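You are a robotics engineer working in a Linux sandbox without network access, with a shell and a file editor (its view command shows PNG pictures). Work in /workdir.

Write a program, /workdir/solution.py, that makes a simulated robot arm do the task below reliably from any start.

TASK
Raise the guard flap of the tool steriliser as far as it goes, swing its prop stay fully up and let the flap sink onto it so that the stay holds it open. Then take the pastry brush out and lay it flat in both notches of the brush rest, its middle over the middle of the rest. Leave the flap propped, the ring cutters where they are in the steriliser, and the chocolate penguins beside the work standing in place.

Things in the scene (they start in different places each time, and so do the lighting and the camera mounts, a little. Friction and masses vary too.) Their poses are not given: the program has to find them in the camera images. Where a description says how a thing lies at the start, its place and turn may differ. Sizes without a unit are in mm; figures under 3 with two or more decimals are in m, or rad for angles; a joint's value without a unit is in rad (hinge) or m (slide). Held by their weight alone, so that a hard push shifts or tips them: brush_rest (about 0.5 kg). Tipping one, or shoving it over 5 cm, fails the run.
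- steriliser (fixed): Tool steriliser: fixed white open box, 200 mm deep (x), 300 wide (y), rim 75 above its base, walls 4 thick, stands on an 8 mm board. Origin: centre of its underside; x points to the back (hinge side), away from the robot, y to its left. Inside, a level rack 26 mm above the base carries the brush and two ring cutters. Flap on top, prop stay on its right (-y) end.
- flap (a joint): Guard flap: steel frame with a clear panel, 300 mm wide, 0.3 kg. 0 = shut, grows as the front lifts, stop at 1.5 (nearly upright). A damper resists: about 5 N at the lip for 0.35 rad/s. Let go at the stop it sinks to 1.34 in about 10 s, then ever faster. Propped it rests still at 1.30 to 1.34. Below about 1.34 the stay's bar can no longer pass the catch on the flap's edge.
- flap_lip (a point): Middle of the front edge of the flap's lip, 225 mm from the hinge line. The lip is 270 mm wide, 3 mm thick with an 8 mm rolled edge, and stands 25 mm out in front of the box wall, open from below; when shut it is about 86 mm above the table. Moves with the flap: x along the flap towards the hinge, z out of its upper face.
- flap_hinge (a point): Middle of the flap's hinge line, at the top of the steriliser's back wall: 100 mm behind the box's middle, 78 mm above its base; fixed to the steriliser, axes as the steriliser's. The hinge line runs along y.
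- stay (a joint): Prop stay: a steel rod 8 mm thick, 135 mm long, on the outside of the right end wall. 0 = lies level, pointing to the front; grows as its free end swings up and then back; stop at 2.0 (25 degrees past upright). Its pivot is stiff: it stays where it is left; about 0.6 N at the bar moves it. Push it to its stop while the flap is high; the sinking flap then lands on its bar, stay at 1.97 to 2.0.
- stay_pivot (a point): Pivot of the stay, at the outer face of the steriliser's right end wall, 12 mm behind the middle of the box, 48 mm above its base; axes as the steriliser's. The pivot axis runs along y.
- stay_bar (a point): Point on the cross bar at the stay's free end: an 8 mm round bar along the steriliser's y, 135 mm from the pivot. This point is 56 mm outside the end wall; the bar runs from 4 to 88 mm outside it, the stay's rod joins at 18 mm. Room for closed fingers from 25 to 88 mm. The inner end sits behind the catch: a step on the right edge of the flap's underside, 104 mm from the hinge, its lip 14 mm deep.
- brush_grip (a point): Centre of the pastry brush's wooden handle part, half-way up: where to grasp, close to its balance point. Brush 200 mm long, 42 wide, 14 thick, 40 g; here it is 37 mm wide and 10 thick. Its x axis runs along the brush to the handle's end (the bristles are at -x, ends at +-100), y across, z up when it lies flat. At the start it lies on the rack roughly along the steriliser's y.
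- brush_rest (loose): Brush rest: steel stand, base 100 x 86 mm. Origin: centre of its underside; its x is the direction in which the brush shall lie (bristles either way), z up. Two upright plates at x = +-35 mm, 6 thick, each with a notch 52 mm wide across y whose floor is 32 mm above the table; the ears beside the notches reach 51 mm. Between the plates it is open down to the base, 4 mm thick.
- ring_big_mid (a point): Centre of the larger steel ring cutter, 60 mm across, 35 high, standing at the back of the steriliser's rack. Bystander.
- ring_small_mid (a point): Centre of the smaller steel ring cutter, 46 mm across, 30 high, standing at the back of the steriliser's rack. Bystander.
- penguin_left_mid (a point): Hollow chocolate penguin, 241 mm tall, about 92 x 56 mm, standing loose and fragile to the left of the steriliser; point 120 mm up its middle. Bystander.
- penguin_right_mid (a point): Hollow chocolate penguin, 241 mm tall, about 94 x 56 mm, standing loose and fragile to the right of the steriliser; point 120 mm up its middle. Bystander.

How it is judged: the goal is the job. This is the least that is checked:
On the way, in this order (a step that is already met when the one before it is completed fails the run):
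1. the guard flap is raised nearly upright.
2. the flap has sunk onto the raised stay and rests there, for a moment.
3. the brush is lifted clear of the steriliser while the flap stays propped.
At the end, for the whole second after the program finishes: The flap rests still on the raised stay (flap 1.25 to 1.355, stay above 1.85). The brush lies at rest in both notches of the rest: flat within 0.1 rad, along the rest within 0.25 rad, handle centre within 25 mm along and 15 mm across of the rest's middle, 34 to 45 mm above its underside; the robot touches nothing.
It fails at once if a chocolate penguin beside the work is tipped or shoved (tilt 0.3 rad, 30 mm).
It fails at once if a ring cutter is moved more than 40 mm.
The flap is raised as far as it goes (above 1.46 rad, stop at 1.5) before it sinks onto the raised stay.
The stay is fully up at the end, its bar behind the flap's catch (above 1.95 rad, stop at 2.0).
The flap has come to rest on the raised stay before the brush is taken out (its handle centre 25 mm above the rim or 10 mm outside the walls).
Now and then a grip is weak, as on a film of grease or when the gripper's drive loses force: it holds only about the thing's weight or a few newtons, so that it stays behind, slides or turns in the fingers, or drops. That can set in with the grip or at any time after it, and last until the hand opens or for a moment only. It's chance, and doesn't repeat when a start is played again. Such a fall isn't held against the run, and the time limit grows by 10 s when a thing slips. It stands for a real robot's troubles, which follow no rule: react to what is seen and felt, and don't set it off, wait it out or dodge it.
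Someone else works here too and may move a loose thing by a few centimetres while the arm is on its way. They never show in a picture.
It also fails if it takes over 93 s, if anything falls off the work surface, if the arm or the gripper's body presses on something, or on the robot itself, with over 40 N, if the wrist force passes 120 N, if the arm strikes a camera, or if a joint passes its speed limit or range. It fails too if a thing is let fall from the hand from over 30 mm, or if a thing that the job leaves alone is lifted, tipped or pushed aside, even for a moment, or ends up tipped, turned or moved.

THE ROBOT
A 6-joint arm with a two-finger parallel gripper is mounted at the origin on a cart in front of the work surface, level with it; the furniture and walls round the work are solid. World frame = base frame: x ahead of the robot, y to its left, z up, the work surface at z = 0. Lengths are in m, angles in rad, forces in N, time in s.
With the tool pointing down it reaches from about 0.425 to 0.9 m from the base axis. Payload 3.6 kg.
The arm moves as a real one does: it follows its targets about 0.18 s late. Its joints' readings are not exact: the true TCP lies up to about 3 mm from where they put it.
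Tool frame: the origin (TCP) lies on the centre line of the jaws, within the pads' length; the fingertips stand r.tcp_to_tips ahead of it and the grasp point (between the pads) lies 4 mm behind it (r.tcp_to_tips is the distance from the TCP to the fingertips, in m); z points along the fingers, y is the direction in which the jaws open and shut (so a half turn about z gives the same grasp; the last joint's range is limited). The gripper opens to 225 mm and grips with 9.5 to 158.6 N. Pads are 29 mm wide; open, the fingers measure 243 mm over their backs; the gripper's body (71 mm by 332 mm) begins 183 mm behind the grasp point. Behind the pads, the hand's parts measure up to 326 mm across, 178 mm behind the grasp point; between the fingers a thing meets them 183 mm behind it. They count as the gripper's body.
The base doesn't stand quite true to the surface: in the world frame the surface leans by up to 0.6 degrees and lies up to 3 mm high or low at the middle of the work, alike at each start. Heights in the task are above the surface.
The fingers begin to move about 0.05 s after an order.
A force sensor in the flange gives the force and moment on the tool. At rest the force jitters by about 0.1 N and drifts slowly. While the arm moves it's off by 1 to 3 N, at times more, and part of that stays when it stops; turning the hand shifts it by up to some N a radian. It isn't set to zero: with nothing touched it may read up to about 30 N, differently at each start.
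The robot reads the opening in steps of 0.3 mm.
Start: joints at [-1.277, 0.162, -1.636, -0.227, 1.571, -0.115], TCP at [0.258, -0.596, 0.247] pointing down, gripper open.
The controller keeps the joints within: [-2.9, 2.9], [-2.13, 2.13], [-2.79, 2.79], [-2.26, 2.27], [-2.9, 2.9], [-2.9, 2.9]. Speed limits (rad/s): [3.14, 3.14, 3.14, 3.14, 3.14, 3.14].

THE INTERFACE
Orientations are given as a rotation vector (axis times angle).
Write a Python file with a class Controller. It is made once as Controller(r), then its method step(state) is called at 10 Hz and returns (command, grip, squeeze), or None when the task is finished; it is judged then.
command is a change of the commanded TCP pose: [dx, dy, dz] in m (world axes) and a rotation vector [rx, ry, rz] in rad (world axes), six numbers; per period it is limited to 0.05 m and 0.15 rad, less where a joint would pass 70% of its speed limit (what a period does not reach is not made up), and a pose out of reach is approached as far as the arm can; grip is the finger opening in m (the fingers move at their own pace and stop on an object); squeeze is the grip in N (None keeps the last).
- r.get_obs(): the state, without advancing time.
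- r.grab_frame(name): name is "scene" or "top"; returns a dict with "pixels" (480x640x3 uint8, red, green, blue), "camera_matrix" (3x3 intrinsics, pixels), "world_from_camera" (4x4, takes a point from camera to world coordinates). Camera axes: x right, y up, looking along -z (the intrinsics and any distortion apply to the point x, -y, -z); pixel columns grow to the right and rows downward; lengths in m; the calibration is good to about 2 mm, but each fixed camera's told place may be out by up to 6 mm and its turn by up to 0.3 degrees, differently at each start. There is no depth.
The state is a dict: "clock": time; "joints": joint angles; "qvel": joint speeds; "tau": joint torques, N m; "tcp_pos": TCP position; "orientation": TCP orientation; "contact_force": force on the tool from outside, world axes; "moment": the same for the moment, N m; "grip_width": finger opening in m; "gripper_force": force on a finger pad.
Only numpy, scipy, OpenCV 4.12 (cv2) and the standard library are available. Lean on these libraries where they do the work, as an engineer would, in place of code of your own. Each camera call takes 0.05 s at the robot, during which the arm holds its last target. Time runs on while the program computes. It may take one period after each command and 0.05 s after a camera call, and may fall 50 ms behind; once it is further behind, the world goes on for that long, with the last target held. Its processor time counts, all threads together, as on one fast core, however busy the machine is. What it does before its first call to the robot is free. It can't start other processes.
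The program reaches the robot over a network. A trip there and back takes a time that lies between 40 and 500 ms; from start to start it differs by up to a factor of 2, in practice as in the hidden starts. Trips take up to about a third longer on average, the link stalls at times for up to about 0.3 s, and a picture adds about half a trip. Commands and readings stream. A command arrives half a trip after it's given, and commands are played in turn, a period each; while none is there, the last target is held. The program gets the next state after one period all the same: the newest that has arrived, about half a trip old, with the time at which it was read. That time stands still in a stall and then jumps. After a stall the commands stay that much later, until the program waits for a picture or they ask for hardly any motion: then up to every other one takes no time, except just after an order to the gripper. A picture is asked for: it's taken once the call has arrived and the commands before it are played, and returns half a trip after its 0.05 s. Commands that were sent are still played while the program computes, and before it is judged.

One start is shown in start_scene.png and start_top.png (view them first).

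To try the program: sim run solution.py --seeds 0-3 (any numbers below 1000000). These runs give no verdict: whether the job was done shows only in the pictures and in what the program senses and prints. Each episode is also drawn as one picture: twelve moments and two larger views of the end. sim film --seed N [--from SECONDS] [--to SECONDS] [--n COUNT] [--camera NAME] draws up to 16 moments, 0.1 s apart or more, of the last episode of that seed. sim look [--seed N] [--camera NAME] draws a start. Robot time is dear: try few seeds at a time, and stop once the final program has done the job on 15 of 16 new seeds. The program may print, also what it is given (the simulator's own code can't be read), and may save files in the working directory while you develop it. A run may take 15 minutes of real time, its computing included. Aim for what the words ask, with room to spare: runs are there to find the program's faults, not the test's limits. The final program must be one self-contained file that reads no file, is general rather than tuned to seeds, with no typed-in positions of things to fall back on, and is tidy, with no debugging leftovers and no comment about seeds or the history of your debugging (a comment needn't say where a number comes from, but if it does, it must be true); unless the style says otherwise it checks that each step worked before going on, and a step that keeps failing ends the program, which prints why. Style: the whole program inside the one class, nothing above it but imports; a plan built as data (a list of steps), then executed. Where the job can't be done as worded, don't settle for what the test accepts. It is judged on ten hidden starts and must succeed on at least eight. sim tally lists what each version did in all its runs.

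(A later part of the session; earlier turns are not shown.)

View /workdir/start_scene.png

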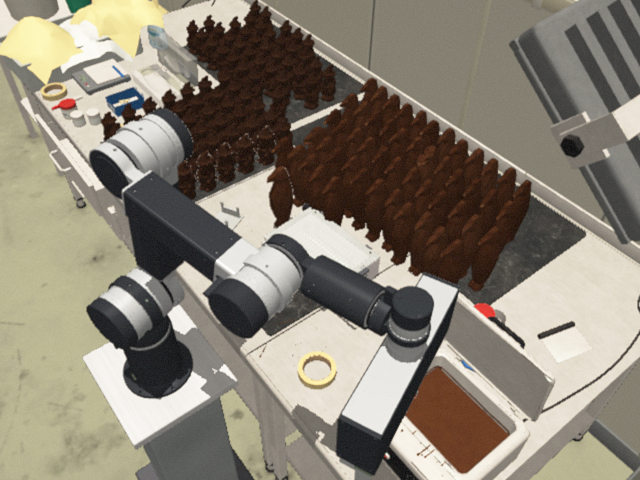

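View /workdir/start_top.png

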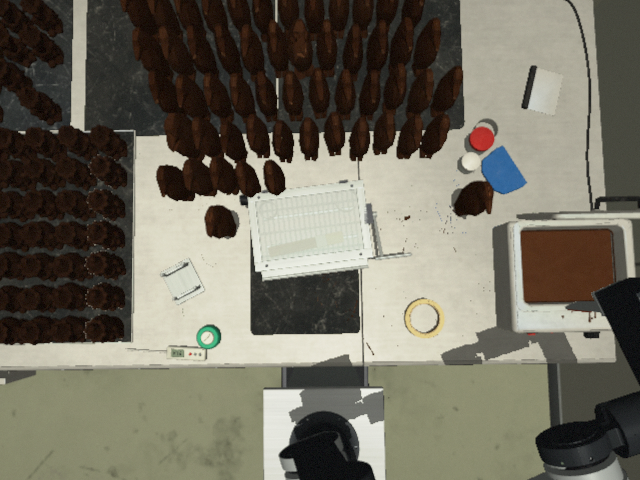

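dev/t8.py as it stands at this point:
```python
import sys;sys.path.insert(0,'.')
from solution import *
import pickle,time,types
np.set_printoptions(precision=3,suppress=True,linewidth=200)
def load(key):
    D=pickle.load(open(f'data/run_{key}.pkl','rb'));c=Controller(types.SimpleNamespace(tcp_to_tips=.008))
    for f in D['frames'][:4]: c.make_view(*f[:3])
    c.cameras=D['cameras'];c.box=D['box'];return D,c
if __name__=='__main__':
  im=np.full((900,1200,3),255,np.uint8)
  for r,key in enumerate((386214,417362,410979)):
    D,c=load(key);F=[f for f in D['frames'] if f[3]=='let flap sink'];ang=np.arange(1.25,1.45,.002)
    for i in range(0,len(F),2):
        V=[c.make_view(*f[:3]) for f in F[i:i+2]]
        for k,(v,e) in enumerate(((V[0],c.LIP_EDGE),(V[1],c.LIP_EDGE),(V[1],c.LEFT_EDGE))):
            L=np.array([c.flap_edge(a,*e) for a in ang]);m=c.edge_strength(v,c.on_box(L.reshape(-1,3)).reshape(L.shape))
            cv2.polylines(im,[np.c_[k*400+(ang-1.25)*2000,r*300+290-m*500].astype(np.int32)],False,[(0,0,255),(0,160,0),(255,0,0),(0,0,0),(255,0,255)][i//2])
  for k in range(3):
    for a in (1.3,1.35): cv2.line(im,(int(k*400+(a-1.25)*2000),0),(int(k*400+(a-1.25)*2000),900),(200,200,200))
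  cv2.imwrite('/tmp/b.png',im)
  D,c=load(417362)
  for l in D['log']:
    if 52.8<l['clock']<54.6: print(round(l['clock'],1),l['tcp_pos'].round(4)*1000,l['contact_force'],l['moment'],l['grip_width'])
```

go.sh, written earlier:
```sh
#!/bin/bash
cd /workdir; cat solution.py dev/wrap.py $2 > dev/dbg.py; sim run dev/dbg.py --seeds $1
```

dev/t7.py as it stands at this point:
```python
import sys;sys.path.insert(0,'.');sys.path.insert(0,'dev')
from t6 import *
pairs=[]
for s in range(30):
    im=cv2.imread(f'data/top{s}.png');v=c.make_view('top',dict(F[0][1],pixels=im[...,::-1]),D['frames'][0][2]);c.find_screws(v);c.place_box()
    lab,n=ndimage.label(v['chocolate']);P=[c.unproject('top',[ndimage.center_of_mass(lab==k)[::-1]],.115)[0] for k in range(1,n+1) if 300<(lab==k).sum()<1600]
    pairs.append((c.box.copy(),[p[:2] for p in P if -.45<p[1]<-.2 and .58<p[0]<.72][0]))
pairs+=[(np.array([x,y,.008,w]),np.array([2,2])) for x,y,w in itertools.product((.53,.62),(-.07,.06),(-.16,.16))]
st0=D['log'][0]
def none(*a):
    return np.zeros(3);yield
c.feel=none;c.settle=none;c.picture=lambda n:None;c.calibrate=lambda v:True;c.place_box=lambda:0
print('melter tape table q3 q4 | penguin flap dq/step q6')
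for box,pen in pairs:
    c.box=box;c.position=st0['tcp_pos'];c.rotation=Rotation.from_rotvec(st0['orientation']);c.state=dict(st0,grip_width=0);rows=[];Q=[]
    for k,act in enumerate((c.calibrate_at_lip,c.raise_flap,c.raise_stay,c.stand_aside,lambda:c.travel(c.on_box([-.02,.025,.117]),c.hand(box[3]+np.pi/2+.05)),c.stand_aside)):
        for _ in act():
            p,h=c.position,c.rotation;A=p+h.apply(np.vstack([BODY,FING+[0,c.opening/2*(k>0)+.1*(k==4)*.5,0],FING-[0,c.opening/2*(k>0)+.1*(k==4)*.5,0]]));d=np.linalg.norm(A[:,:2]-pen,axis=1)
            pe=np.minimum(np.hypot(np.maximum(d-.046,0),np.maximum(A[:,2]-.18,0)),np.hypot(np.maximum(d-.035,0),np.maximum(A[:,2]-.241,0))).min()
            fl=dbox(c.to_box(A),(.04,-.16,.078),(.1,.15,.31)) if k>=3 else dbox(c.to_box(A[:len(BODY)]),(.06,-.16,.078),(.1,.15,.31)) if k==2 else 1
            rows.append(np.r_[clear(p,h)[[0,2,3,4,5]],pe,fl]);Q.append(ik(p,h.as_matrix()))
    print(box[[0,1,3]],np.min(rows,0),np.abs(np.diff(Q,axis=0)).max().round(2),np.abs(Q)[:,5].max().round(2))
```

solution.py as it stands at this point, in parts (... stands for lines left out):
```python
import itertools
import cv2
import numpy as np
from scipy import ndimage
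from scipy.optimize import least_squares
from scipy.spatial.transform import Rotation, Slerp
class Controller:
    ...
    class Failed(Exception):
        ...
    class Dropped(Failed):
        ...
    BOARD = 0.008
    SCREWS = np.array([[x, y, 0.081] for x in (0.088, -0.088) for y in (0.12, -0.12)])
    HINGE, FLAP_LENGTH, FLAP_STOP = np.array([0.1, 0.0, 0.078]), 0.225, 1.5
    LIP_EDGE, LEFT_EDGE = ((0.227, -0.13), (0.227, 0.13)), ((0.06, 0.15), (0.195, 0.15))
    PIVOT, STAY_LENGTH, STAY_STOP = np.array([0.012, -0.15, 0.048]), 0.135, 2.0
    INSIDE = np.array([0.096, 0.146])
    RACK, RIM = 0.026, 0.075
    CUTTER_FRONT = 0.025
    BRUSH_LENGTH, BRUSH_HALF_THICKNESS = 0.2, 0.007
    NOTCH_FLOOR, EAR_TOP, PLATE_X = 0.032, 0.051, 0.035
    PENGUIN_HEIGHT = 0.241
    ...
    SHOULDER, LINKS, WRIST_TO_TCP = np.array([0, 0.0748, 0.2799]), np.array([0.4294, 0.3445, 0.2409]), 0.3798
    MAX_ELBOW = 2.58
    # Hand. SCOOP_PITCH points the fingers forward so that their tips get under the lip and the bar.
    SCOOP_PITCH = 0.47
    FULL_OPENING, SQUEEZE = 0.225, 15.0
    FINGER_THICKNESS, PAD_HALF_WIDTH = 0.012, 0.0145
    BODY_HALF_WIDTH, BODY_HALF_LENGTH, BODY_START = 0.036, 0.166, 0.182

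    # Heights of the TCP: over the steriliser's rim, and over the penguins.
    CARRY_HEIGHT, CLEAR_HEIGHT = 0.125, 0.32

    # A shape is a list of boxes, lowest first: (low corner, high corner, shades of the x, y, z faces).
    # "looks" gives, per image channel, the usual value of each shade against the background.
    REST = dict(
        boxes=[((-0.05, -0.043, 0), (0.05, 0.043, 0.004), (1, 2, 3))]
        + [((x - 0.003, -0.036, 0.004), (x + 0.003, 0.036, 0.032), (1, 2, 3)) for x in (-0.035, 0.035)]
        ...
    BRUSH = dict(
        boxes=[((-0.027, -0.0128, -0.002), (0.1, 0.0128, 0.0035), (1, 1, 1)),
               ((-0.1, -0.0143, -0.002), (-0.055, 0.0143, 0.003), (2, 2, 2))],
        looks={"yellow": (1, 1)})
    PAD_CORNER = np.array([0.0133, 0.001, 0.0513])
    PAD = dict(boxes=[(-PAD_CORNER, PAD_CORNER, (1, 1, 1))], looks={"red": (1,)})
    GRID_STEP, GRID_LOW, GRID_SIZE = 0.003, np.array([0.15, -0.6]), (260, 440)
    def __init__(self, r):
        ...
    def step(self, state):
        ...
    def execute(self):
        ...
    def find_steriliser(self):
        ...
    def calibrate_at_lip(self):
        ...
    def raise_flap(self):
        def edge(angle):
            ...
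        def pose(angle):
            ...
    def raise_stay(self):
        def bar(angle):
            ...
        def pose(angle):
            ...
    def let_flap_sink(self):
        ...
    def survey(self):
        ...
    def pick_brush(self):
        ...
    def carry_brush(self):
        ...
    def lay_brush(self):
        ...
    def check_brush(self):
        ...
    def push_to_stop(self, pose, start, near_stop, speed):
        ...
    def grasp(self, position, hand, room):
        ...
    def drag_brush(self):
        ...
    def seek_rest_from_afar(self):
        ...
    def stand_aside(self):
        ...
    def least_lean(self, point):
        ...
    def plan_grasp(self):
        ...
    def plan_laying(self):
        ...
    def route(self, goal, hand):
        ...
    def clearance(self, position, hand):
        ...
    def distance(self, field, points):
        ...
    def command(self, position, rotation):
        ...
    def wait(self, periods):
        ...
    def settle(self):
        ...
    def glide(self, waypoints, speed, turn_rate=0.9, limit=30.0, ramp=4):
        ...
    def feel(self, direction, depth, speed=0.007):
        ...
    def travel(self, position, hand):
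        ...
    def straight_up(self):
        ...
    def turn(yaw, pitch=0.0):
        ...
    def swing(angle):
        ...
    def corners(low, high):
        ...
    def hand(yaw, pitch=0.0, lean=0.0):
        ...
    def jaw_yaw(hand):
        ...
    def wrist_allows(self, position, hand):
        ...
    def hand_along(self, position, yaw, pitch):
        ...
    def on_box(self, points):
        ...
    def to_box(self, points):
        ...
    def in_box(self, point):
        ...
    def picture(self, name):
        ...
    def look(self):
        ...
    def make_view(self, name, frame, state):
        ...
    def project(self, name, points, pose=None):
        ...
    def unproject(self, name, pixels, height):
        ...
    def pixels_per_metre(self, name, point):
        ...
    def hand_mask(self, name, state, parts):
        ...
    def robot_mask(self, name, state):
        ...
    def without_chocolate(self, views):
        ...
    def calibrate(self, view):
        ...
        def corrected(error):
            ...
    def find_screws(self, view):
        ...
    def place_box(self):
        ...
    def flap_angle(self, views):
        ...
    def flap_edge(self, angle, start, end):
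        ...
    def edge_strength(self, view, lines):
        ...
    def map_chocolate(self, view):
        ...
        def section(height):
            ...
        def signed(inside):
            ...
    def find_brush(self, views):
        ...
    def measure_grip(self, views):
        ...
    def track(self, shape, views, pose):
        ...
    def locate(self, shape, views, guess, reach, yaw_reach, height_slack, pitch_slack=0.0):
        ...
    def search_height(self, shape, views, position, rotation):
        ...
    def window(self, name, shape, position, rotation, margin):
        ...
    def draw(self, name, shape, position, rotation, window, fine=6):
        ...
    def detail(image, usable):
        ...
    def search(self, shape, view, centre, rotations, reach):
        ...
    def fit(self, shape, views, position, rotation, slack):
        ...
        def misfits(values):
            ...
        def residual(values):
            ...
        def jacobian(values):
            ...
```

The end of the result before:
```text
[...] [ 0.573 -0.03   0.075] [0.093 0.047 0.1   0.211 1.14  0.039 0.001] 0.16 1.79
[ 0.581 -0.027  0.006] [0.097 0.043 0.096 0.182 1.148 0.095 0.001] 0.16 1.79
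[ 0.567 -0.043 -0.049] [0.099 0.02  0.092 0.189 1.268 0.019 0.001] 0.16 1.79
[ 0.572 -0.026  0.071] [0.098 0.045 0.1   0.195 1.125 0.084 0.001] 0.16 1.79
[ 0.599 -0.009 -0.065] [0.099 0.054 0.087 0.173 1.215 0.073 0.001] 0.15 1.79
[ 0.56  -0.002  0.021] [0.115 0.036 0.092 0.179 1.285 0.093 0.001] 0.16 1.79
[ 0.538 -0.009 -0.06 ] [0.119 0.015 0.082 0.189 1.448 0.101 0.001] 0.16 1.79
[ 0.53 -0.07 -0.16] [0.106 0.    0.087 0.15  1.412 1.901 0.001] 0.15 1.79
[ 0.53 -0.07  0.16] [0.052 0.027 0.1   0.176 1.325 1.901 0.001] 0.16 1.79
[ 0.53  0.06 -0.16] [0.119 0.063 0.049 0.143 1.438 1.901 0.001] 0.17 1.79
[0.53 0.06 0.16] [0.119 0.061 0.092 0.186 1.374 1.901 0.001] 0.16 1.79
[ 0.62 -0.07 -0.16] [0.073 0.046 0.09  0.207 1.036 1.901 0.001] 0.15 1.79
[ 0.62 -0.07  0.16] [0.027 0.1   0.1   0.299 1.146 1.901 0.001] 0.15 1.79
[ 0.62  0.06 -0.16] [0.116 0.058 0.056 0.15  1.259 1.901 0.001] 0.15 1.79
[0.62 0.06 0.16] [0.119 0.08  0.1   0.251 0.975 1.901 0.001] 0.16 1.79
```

```bash
cd /workdir; sed -i 's/CARRY_HEIGHT, CLEAR_HEIGHT = 0.125, 0.32/CARRY_HEIGHT, CLEAR_HEIGHT = 0.125, 0.34/' solution.py; python3 - <<'E'
s=open('dev/t7.py').read()
s=s.replace("+.1*(k==4)*.5","+.0525*(k==4)").replace("pe,fl]);","pe,fl,k]);").replace("np.min(rows,0),","np.min(rows,0)[:-1],np.array(rows)[np.argmin(rows,0)[[5,6]],-1],")
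open('dev/t7.py','w').write(s)
E
python3 dev/t7.py | cut -c1-130| sed -n '1,12p;24,28p'; dev/go.sh 9,14,23,25
```

```text
melter tape table q3 q4 | penguin flap dq/step q6
[ 0.576 -0.044 -0.138] [0.103 0.02  0.082 0.19  1.373 0.077 0.015] [3. 3.] 0.16 1.79
[0.595 0.05  0.149] [0.12  0.076 0.096 0.218 1.142 0.084 0.015] [2. 3.] 0.17 1.79
[ 0.575 -0.026 -0.079] [0.107 0.03  0.087 0.171 1.292 0.047 0.015] [3. 3.] 0.16 1.79
[ 0.566 -0.038  0.042] [0.098 0.034 0.1   0.18  1.124 0.096 0.015] [3. 3.] 0.16 1.79
[ 0.552 -0.016 -0.076] [0.12  0.019 0.083 0.187 1.342 0.102 0.016] [3. 3.] 0.16 1.79
[ 0.576 -0.01  -0.028] [0.104 0.041 0.087 0.203 1.324 0.088 0.015] [2. 3.] 0.16 1.79
[ 0.588 -0.016 -0.05 ] [0.097 0.045 0.087 0.2   1.28  0.048 0.016] [2. 3.] 0.16 1.79
[ 0.567 -0.015 -0.059] [0.115 0.03  0.087 0.167 1.317 0.045 0.016] [3. 3.] 0.16 1.79
[0.562 0.049 0.113] [0.119 0.07  0.092 0.184 1.276 0.086 0.015] [2. 3.] 0.17 1.79
[ 0.599 -0.042  0.072] [0.071 0.069 0.1   0.211 1.126 0.024 0.015] [2. 3.] 0.16 1.79
[ 0.605 -0.012 -0.068] [0.094 0.057 0.087 0.184 1.204 0.043 0.015] [2. 3.] 0.16 1.79
[ 0.552 -0.039  0.036] [0.106 0.022 0.1   0.162 1.145 0.032 0.015] [3. 3.] 0.16 1.79
[ 0.573 -0.03   0.075] [0.093 0.047 0.1   0.211 1.14  0.039 0.016] [2. 3.] 0.16 1.79
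[ 0.581 -0.027  0.006] [0.097 0.043 0.096 0.182 1.148 0.095 0.015] [2. 3.] 0.16 1.79
[ 0.567 -0.043 -0.049] [0.099 0.02  0.092 0.189 1.268 0.019 0.016] [3. 3.] 0.16 1.79
[ 0.572 -0.026  0.071] [0.098 0.045 0.1   0.195 1.125 0.084 0.015] [2. 3.] 0.17 1.79
seed 9: ran (60.44 s, 1.63 s of it while the program computed)
  peaks (forces smoothed over 0.04 s; joint_speed as a share of its limit): {'wrist_N': 33.61, 'joint_speed': 0.48}; upsets: ['brush_rest was moved 22 mm at 44.0 s']
  printed:
      0.0 == find steriliser
      0.1 == calibrate
      3.5 == raise flap
     12.2   feel (array([ 0.6665, -0.1339,  0.2923]), 'after 11.7 mm')
     12.6 == raise stay
     19.5   feel (array([ 0.6586, -0.2427,  0.169 ]), 'after 11.3 mm')
     19.9 == let flap sink
     23.9   flap 1.344
     25.4   flap 1.344
     25.4 == survey
     25.8   fit brush [ 0.5475 -0.0247  0.0363] d [-0.0011 -0.0009  0.0113 -0.0169 -0.0087] q 0.84
     25.8   fit rest [ 0.5075  0.2861 -0.0023] d [ 0.0011 -0.0015 -0.0023  0.0272  0.    ] q 0.42
     25.8 == pick brush
     30.0   fit brush [ 0.5475 -0.0246  0.0353] d [ 0.      0.0001 -0.001   0.      0.    ] q 0.84
     30.0   fit brush [ 0.5473 -0.0245  0.0353] d [-0.0002  0.0001  0.     -0.0017  0.    ] q 0.80
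     30.0   grasp [ 0.5483 -0.0276  0.0373] open 0.2189 room 0.0064
     33.4   feel None
     38.2   feel (array([ 0.5486, -0.0278,  0.0409]), 'after 15.1 mm')
     41.4 == carry brush
     45.7   fit brush [0.5082 0.2855 0.1239] d [ 0.0008  0.0003  0.0003 -0.0028  0.    ] q 0.84
     45.7   fit rest [ 0.5071  0.2862 -0.0023] d [-0.0005  0.0001  0.      0.0031  0.    ] q 0.10
     45.7   fit rest [ 0.487   0.2777 -0.0023] d [ 0.0003 -0.0011  0.     -0.0044  0.    ] q 0.43
     48.1   fit brush [0.4878 0.2764 0.1248] d [ 0.0002 -0.0001  0.0007 -0.001   0.    ] q 0.85
     48.1   fit rest [ 0.4875  0.2768 -0.0023] d [ 0.0004 -0.0009  0.      0.0114  0.    ] q 0.52
     48.1 == lay brush
     48.1   lay at [0.4858 0.278  0.0378] pitch 0.00 clear [0.025  0.0101] in hand [ 0.0008 -0.001   0.0011] w 0.19944
     54.0   feel (array([0.4862, 0.2778, 0.0398]), 'after 23.0 mm')
     55.5 == check brush
     58.6   fit brush [0.488  0.2789 0.0338] d [ 0.0001 -0.0012  0.0088  0.0478 -0.0602] q 0.81
     58.6   in rest frame [0.0014 0.0007 0.0361] yaw 0.006 pitch -0.060
    58.6 s: the flap is propped and the brush lies in the rest.
    key 384936 box [ 0.5874 -0.042   0.008   0.0773]
seed 14: ran (91.21 s, 2.24 s of it while the program computed)
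  peaks (forces smoothed over 0.04 s; joint_speed as a share of its limit): {'wrist_N': 37.73, 'joint_speed': 0.5}
  printed:
      0.0 == find steriliser
      0.1 == calibrate
      3.5 == raise flap
     12.2   feel (array([ 0.6663, -0.1227,  0.2924]), 'after 11.1 mm')
     12.6 == raise stay
     19.2   feel (array([ 0.6608, -0.2316,  0.1695]), 'after 10.0 mm')
     19.6 == let flap sink
     23.6   flap 1.342
     25.4   flap 1.342
     25.4 == survey
     25.8   fit brush [0.5293 0.0342 0.0389] d [-0.0002  0.0015 -0.0061  0.0053  0.0196] q 0.84
     25.8   fit rest [ 0.4227  0.3081 -0.0009] d [ 0.0001  0.0006 -0.0009 -0.0506  0.    ] q 0.43
     25.8 == pick brush
     29.8   fit brush [0.5297 0.0343 0.0355] d [ 0.0004  0.0001 -0.0034  0.      0.    ] q 0.83
     29.8   fit brush [0.5296 0.0345 0.0355] d [-0.0001  0.0002  0.     -0.0005  0.    ] q 0.78
     35.9   feel (array([0.5301, 0.0342, 0.0508]), 'after 9.2 mm')
     41.6   fit brush [ 0.5456 -0.0398  0.0355] d [-0.001  -0.0014  0.      0.0042  0.    ] q 0.30
     41.6   grasp [ 0.5466 -0.0384  0.0365] open 0.2250 room 0.0206
     45.2   feel (array([ 0.5471, -0.0389,  0.051 ]), 'after 5.0 mm')
    45.2 s: 'pick brush' failed: a finger landed on something
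     45.2 == survey
     50.2   fit brush [ 0.5538 -0.0829  0.034 ] d [-0.0003  0.0009  0.004  -0.0009  0.0164] q 0.78
     50.2   fit rest [ 0.422   0.3086 -0.0016] d [-0.0006  0.0011 -0.0016 -0.0505  0.    ] q 0.45
     50.2 == pick brush
     54.4   fit brush [ 0.5537 -0.0827  0.0345] d [-0.0001  0.0002  0.0006  0.      0.    ] q 0.79
     54.4   fit brush [ 0.5534 -0.0818  0.0345] d [-0.0002  0.0009  0.      0.0006  0.    ] q 0.64
     60.5   feel (array([ 0.5541, -0.083 ,  0.0509]), 'after 9.1 mm')
     64.7   fit brush [ 0.5466 -0.0406  0.0345] d [-0.     -0.0023  0.      0.003   0.    ] q 0.79
     64.7   grasp [ 0.5466 -0.0384  0.0355] open 0.2250 room 0.0206
     70.4   feel (array([ 0.5467, -0.0388,  0.0409]), 'after 15.1 mm')
     73.6 == carry brush
     78.9   fit brush [0.4221 0.3093 0.1244] d [ 0.      0.0012 -0.0006 -0.0043  0.    ] q 0.86
     78.9   fit rest [ 0.4213  0.3093 -0.0016] d [-0.0007  0.0007  0.      0.0055  0.    ] q 0.34
     78.9 == lay brush
     78.9   lay at [0.4212 0.3086 0.0386] pitch 0.00 clear [0.0262 0.0226] in hand [ 0.0005 -0.0007  0.0012] w 0.19944
     84.9   feel (array([0.4218, 0.3086, 0.0402]), 'after 23.4 mm')
     86.4 == check brush
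     89.4   fit brush [0.423  0.3104 0.0349] d [ 0.001   0.0024 -0.0051  0.0433 -0.0369] q 0.84
     89.4   in rest frame [0.0018 0.001  0.0365] yaw 0.002 pitch 0.000
    89.4 s: the flap is propped and the brush lies in the rest.
    key 387120 box [ 0.5864 -0.0344  0.008   0.1007]
seed 23: stopped at 88.75 s: the force at the wrist passed 120 N (88.75 s, 2.55 s of it while the program computed)
  peaks (forces smoothed over 0.04 s; joint_speed as a share of its limit): {'wrist_N': 124.33, 'joint_speed': 0.47}; upsets: ['brush_rest was moved 27 mm at 77.3 s']
  printed:
      0.0 == find steriliser
      0.1 == calibrate
      3.4 == raise flap
     12.1   feel (array([ 0.639 , -0.1555,  0.2923]), 'after 11.4 mm')
     12.5 == raise stay
     19.4   feel (array([ 0.6327, -0.2643,  0.1692]), 'after 10.9 mm')
     19.8 == let flap sink
     24.0   flap 1.340
     25.6   flap 1.340
     25.6 == survey
     26.1   fit brush [0.5181 0.0139 0.0354] d [ 0.0011 -0.0014  0.0054 -0.0114  0.0455] q 0.74
     26.1   fit rest [ 0.3642  0.3973 -0.0011] d [-0.0003 -0.0001 -0.0011  0.0097  0.    ] q 0.39
     26.1 == pick brush
     30.0   fit brush [0.5183 0.0136 0.0334] d [ 0.0002 -0.0003 -0.002   0.      0.    ] q 0.68
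     30.0   fit brush [0.5184 0.0162 0.0334] d [ 0.0001  0.0026  0.     -0.0004  0.    ] q 0.59
     36.2   feel (array([0.5188, 0.0134, 0.0508]), 'after 9.2 mm')
     42.1   fit brush [ 0.5146 -0.071   0.0334] d [-0.0041 -0.0029  0.      0.0115  0.    ] q 0.27
     42.1   grasp [ 0.5188 -0.0681  0.0344] open 0.2250 room 0.0207
     45.7   feel (array([ 0.5193, -0.0687,  0.051 ]), 'after 5.0 mm')
    45.7 s: 'pick brush' failed: a finger landed on something
     45.7 == survey
     50.6   fit brush [ 0.5133 -0.1132  0.0358] d [-0.0006  0.0003 -0.0042  0.0208 -0.0351] q 0.73
     50.6   fit rest [ 0.3638  0.3975 -0.0017] d [-0.0008  0.0001 -0.0017  0.017   0.    ] q 0.40
     50.6 == pick brush
     55.3   fit brush [ 0.5135 -0.1129  0.0337] d [ 0.0002  0.0003 -0.0021  0.      0.    ] q 0.71
     55.3   fit brush [ 0.5132 -0.1122  0.0337] d [-0.0003  0.0007  0.      0.0006  0.    ] q 0.61
     61.5   feel (array([ 0.5139, -0.1132,  0.0508]), 'after 9.2 mm')
     65.8   fit brush [ 0.519  -0.069   0.0337] d [ 0.0003 -0.0009  0.      0.0056  0.    ] q 0.77
     65.8   grasp [ 0.5188 -0.0681  0.0347] open 0.2250 room 0.0209
     71.4   feel (array([ 0.5189, -0.0683,  0.0408]), 'after 15.2 mm')
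     74.6 == carry brush
     79.3   fit brush [0.3642 0.3959 0.1245] d [ 0.0003 -0.0006  0.0011 -0.0041  0.    ] q 0.68
     79.3   fit rest [ 0.3649  0.397  -0.0017] d [ 0.0011 -0.0005  0.     -0.0092  0.    ] q 0.06
     79.3   fit rest [ 0.3836  0.4149 -0.0017] d [ 0.0025 -0.0001  0.     -0.0046  0.    ] q 0.43
     82.0   fit brush [0.3768 0.4067 0.1255] d [ 0.0003 -0.0006  0.0009 -0.0003  0.    ] q 0.68
     82.0   fit rest [ 0.384   0.4149 -0.0017] d [ 0.0005  0.0001  0.     -0.0023  0.    ] q 0.44
     82.0 == lay brush
     82.0   lay at [0.3752 0.4096 0.0424] pitch 0.18 clear [-0.0029  0.01  ] in hand [0.0018 0.0004 0.0006] w 0.19944
     87.7   feel (array([0.3753, 0.4094, 0.0456]), 'after 21.8 mm')
seed 25: stopped at 50.75 s: the program stopped with an error, or used up its computing time (50.75 s, 0.71 s of it while the program computed)
  peaks (forces smoothed over 0.04 s; joint_speed as a share of its limit): {'wrist_N': 40.94, 'joint_speed': 0.47}
  printed:
    Traceback (most recent call last):
      File "/workdir/dev/dbg.py", line 915, in step
        out = super().step(st)
      File "/workdir/dev/dbg.py", line 98, in step
        return next(self.program, None)
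      File "/workdir/dev/dbg.py", line 106, in execute
        yield from action()
      File "/workdir/dev/dbg.py", line 912, in run
        yield from a()
      File "/workdir/dev/dbg.py", line 215, in carry_brush
        position, hand, _ = self.plan_laying()
                            ~~~~~~~~~~~~~~~~^^
      File "/workdir/dev/dbg.py", line 399, in plan_laying
        offset, turned = self.in_hand
        ^^^^^^^^^^^^^^
    TypeError: cannot unpack non-iterable NoneType object
      0.0 == find steriliser
      0.1 == calibrate
      3.3 == raise flap
     11.8   feel (array([ 0.6202, -0.17  ,  0.2923]), 'after 12.4 mm')
     12.2 == raise stay
     19.1   feel (array([ 0.5998, -0.2773,  0.1691]), 'after 11.2 mm')
     19.5 == let flap sink
     23.6   flap 1.336
     25.2   flap 1.336
     25.2 == survey
     25.5   fit brush [ 0.5061 -0.084   0.0326] d [ 0.0019  0.0001 -0.0124  0.0311 -0.0099] q 0.85
     25.5   fit rest [ 0.3779  0.3676 -0.0011] d [ 0.      0.0006 -0.0011 -0.0045  0.    ] q 0.55
     25.5 == pick brush
     29.6   fit brush [ 0.5061 -0.0838  0.0317] d [ 0.      0.0002 -0.0009  0.      0.    ] q 0.83
     29.6   fit brush [ 0.5056 -0.0835  0.0317] d [-0.0004  0.0004  0.      0.0007  0.    ] q 0.84
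     29.6   grasp [ 0.5059 -0.0822  0.0336] open 0.2215 room 0.0090
     35.3   feel (array([ 0.5061, -0.0826,  0.0407]), 'after 15.3 mm')
     38.5 == carry brush
     43.1   fit brush [0.3781 0.3666 0.1236] d [-0.0001 -0.0001  0.0005 -0.001   0.    ] q 0.78
     43.1   fit rest [ 0.3774  0.3685 -0.0011] d [-0.0005  0.0009  0.     -0.004   0.    ] q 0.56
     43.1 == lay brush
     43.1   lay at [0.3777 0.3682 0.04  ] pitch 0.00 clear [0.0466 0.0305] in hand [0.0007 0.0001 0.0021] w 0.19944
     49.0   feel (array([0.378 , 0.3681, 0.0422]), 'after 22.9 mm')
    50.7 s: 'lay brush' failed: the hand met something with 31 N
     50.7 == carry brush
seed 9 drawn, picture: /workdir/pics/film_11_9.png
seed 14 drawn, picture: /workdir/pics/film_11_14.png
seed 23 drawn, picture: /workdir/pics/film_11_23.png
seed 25 drawn, picture: /workdir/pics/film_11_25.png
4 run
```

```bash
cd /workdir; sim film --seed 25 --from 48.5 --to 50.7 --n 4 --camera scene; sim film --seed 23 --from 87 --to 88.7 --n 4 --camera scene; cat > dev/t10.py <<'E'
import sys;sys.path.insert(0,'dev')
from t8 import *
D,c=load(387120);F=[f for f in D['frames'] if f[3]=='survey'][:2];ims=[]
for f in F:
    v=c.make_view(*f[:3]);u=c.project(f[0],c.on_box([-.03,0,.03])).round().astype(int)-[70,40];w=np.s_[u[1]:u[1]+80,u[0]:u[0]+140]
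    ims.append(np.vstack([f[1]['pixels'][w][...,::-1],cv2.cvtColor(np.clip(v['yellow'][w]*2+30,0,255).astype(np.uint8),8)]))
a=cv2.resize(np.hstack(ims),None,fx=6,fy=6,interpolation=cv2.INTER_CUBIC)
ims=[]
for f in F:
    u=c.project(f[0],[.29,.32,.02]).round().astype(int)-[35,20];ims.append(f[1]['pixels'][u[1]:u[1]+40,u[0]:u[0]+70,::-1]);print(u)
cv2.imwrite('/tmp/a.png',np.vstack([a,cv2.resize(np.hstack(ims),None,fx=12,fy=12,interpolation=cv2.INTER_CUBIC)]))
E
python3 dev/t10.py
```

View /tmp/a.png

View /workdir/pics/film_11_25.png

View /workdir/pics/film_11_23.png

```text
picture: /workdir/pics/part_0_25.png
picture: /workdir/pics/part_1_23.png
[162 328]
[158 229]
```

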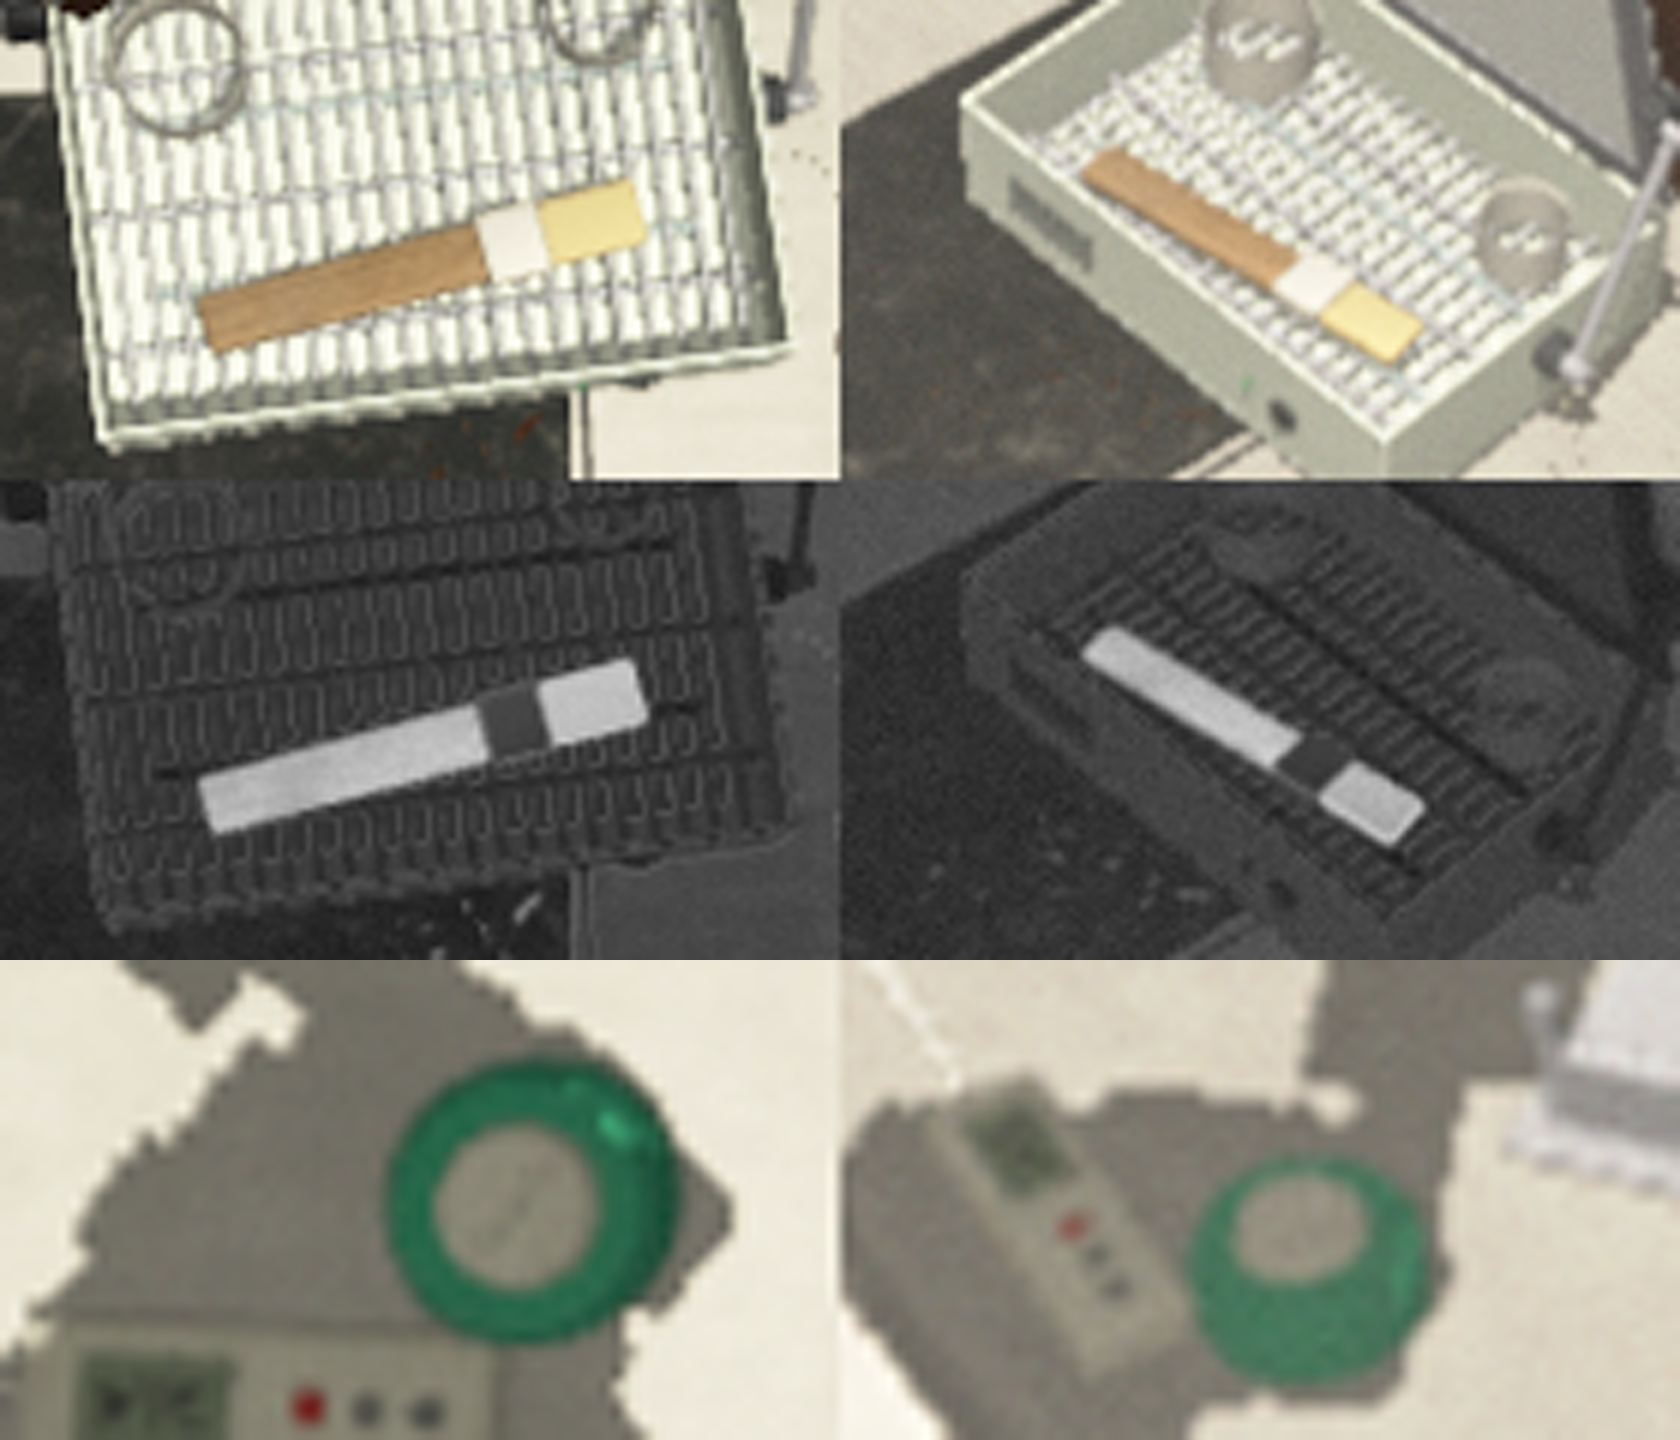

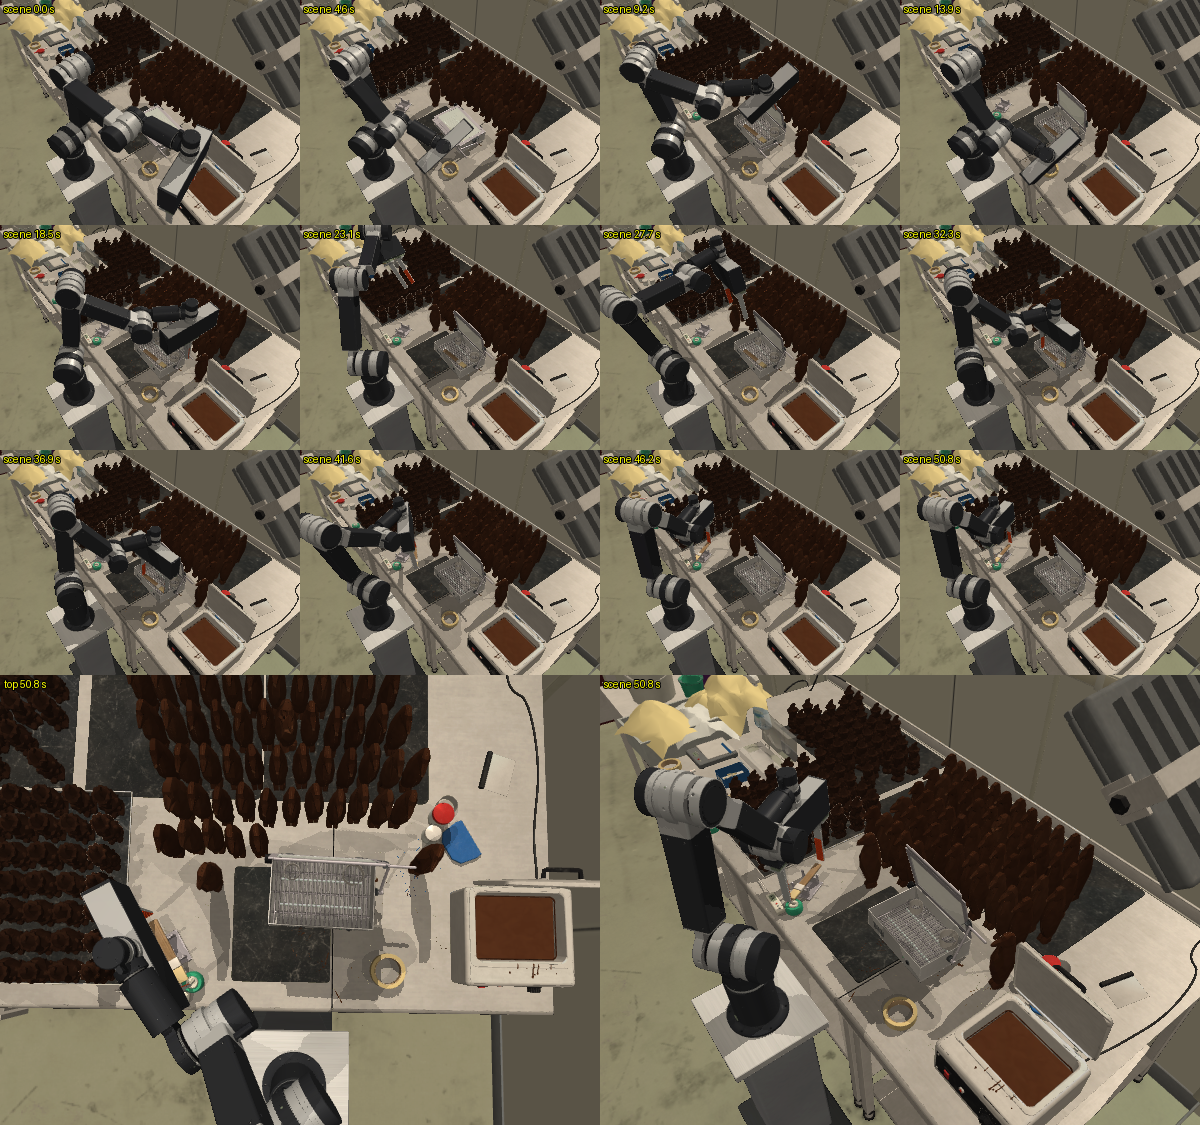

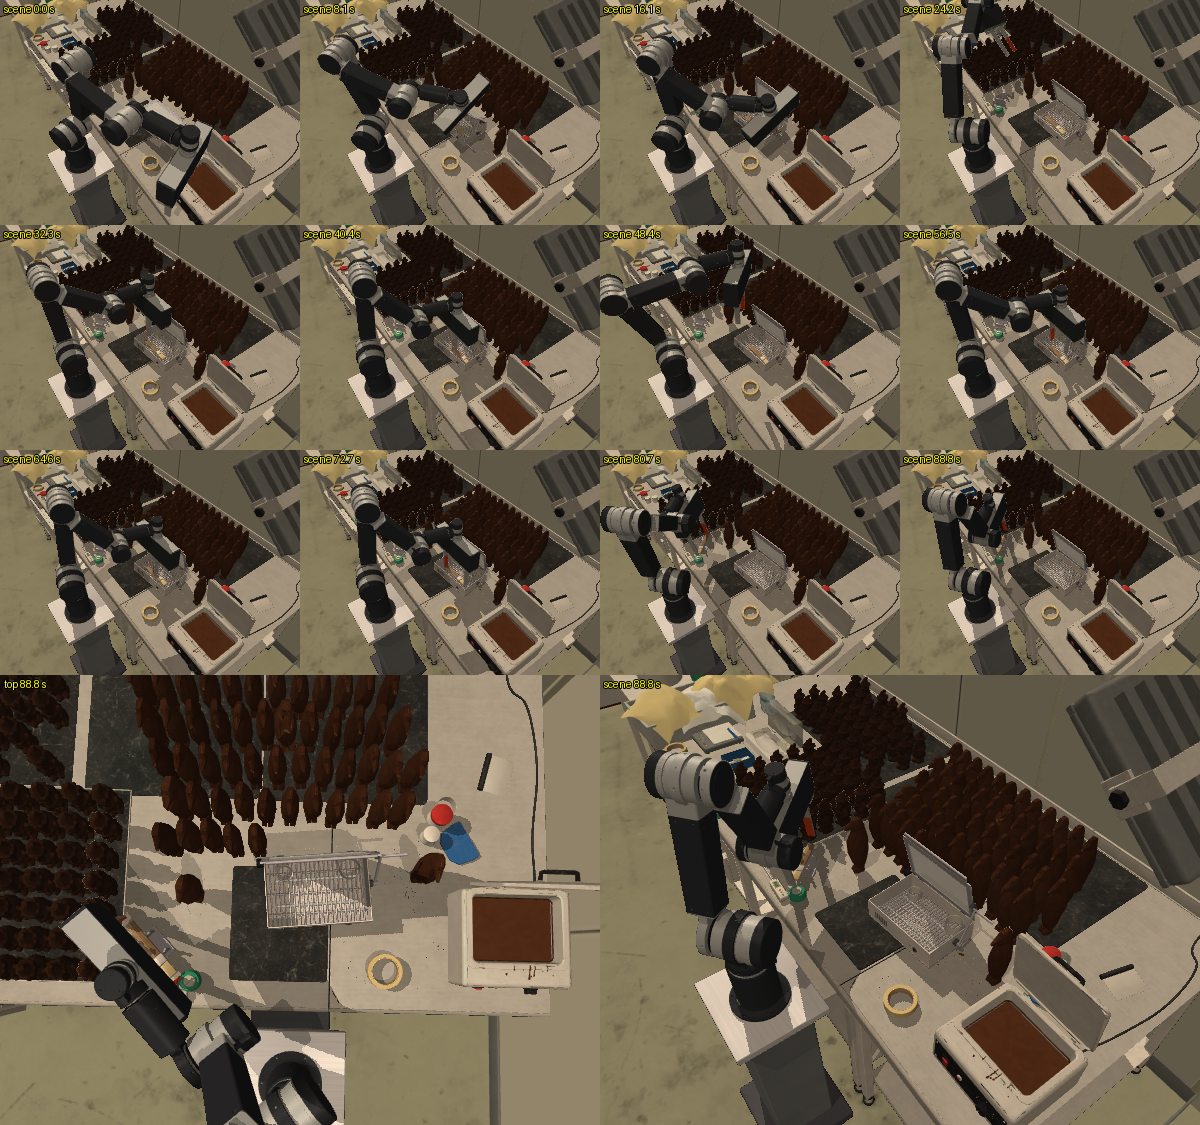

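View /workdir/pics/part_0_25.png

View /workdir/pics/part_1_23.png

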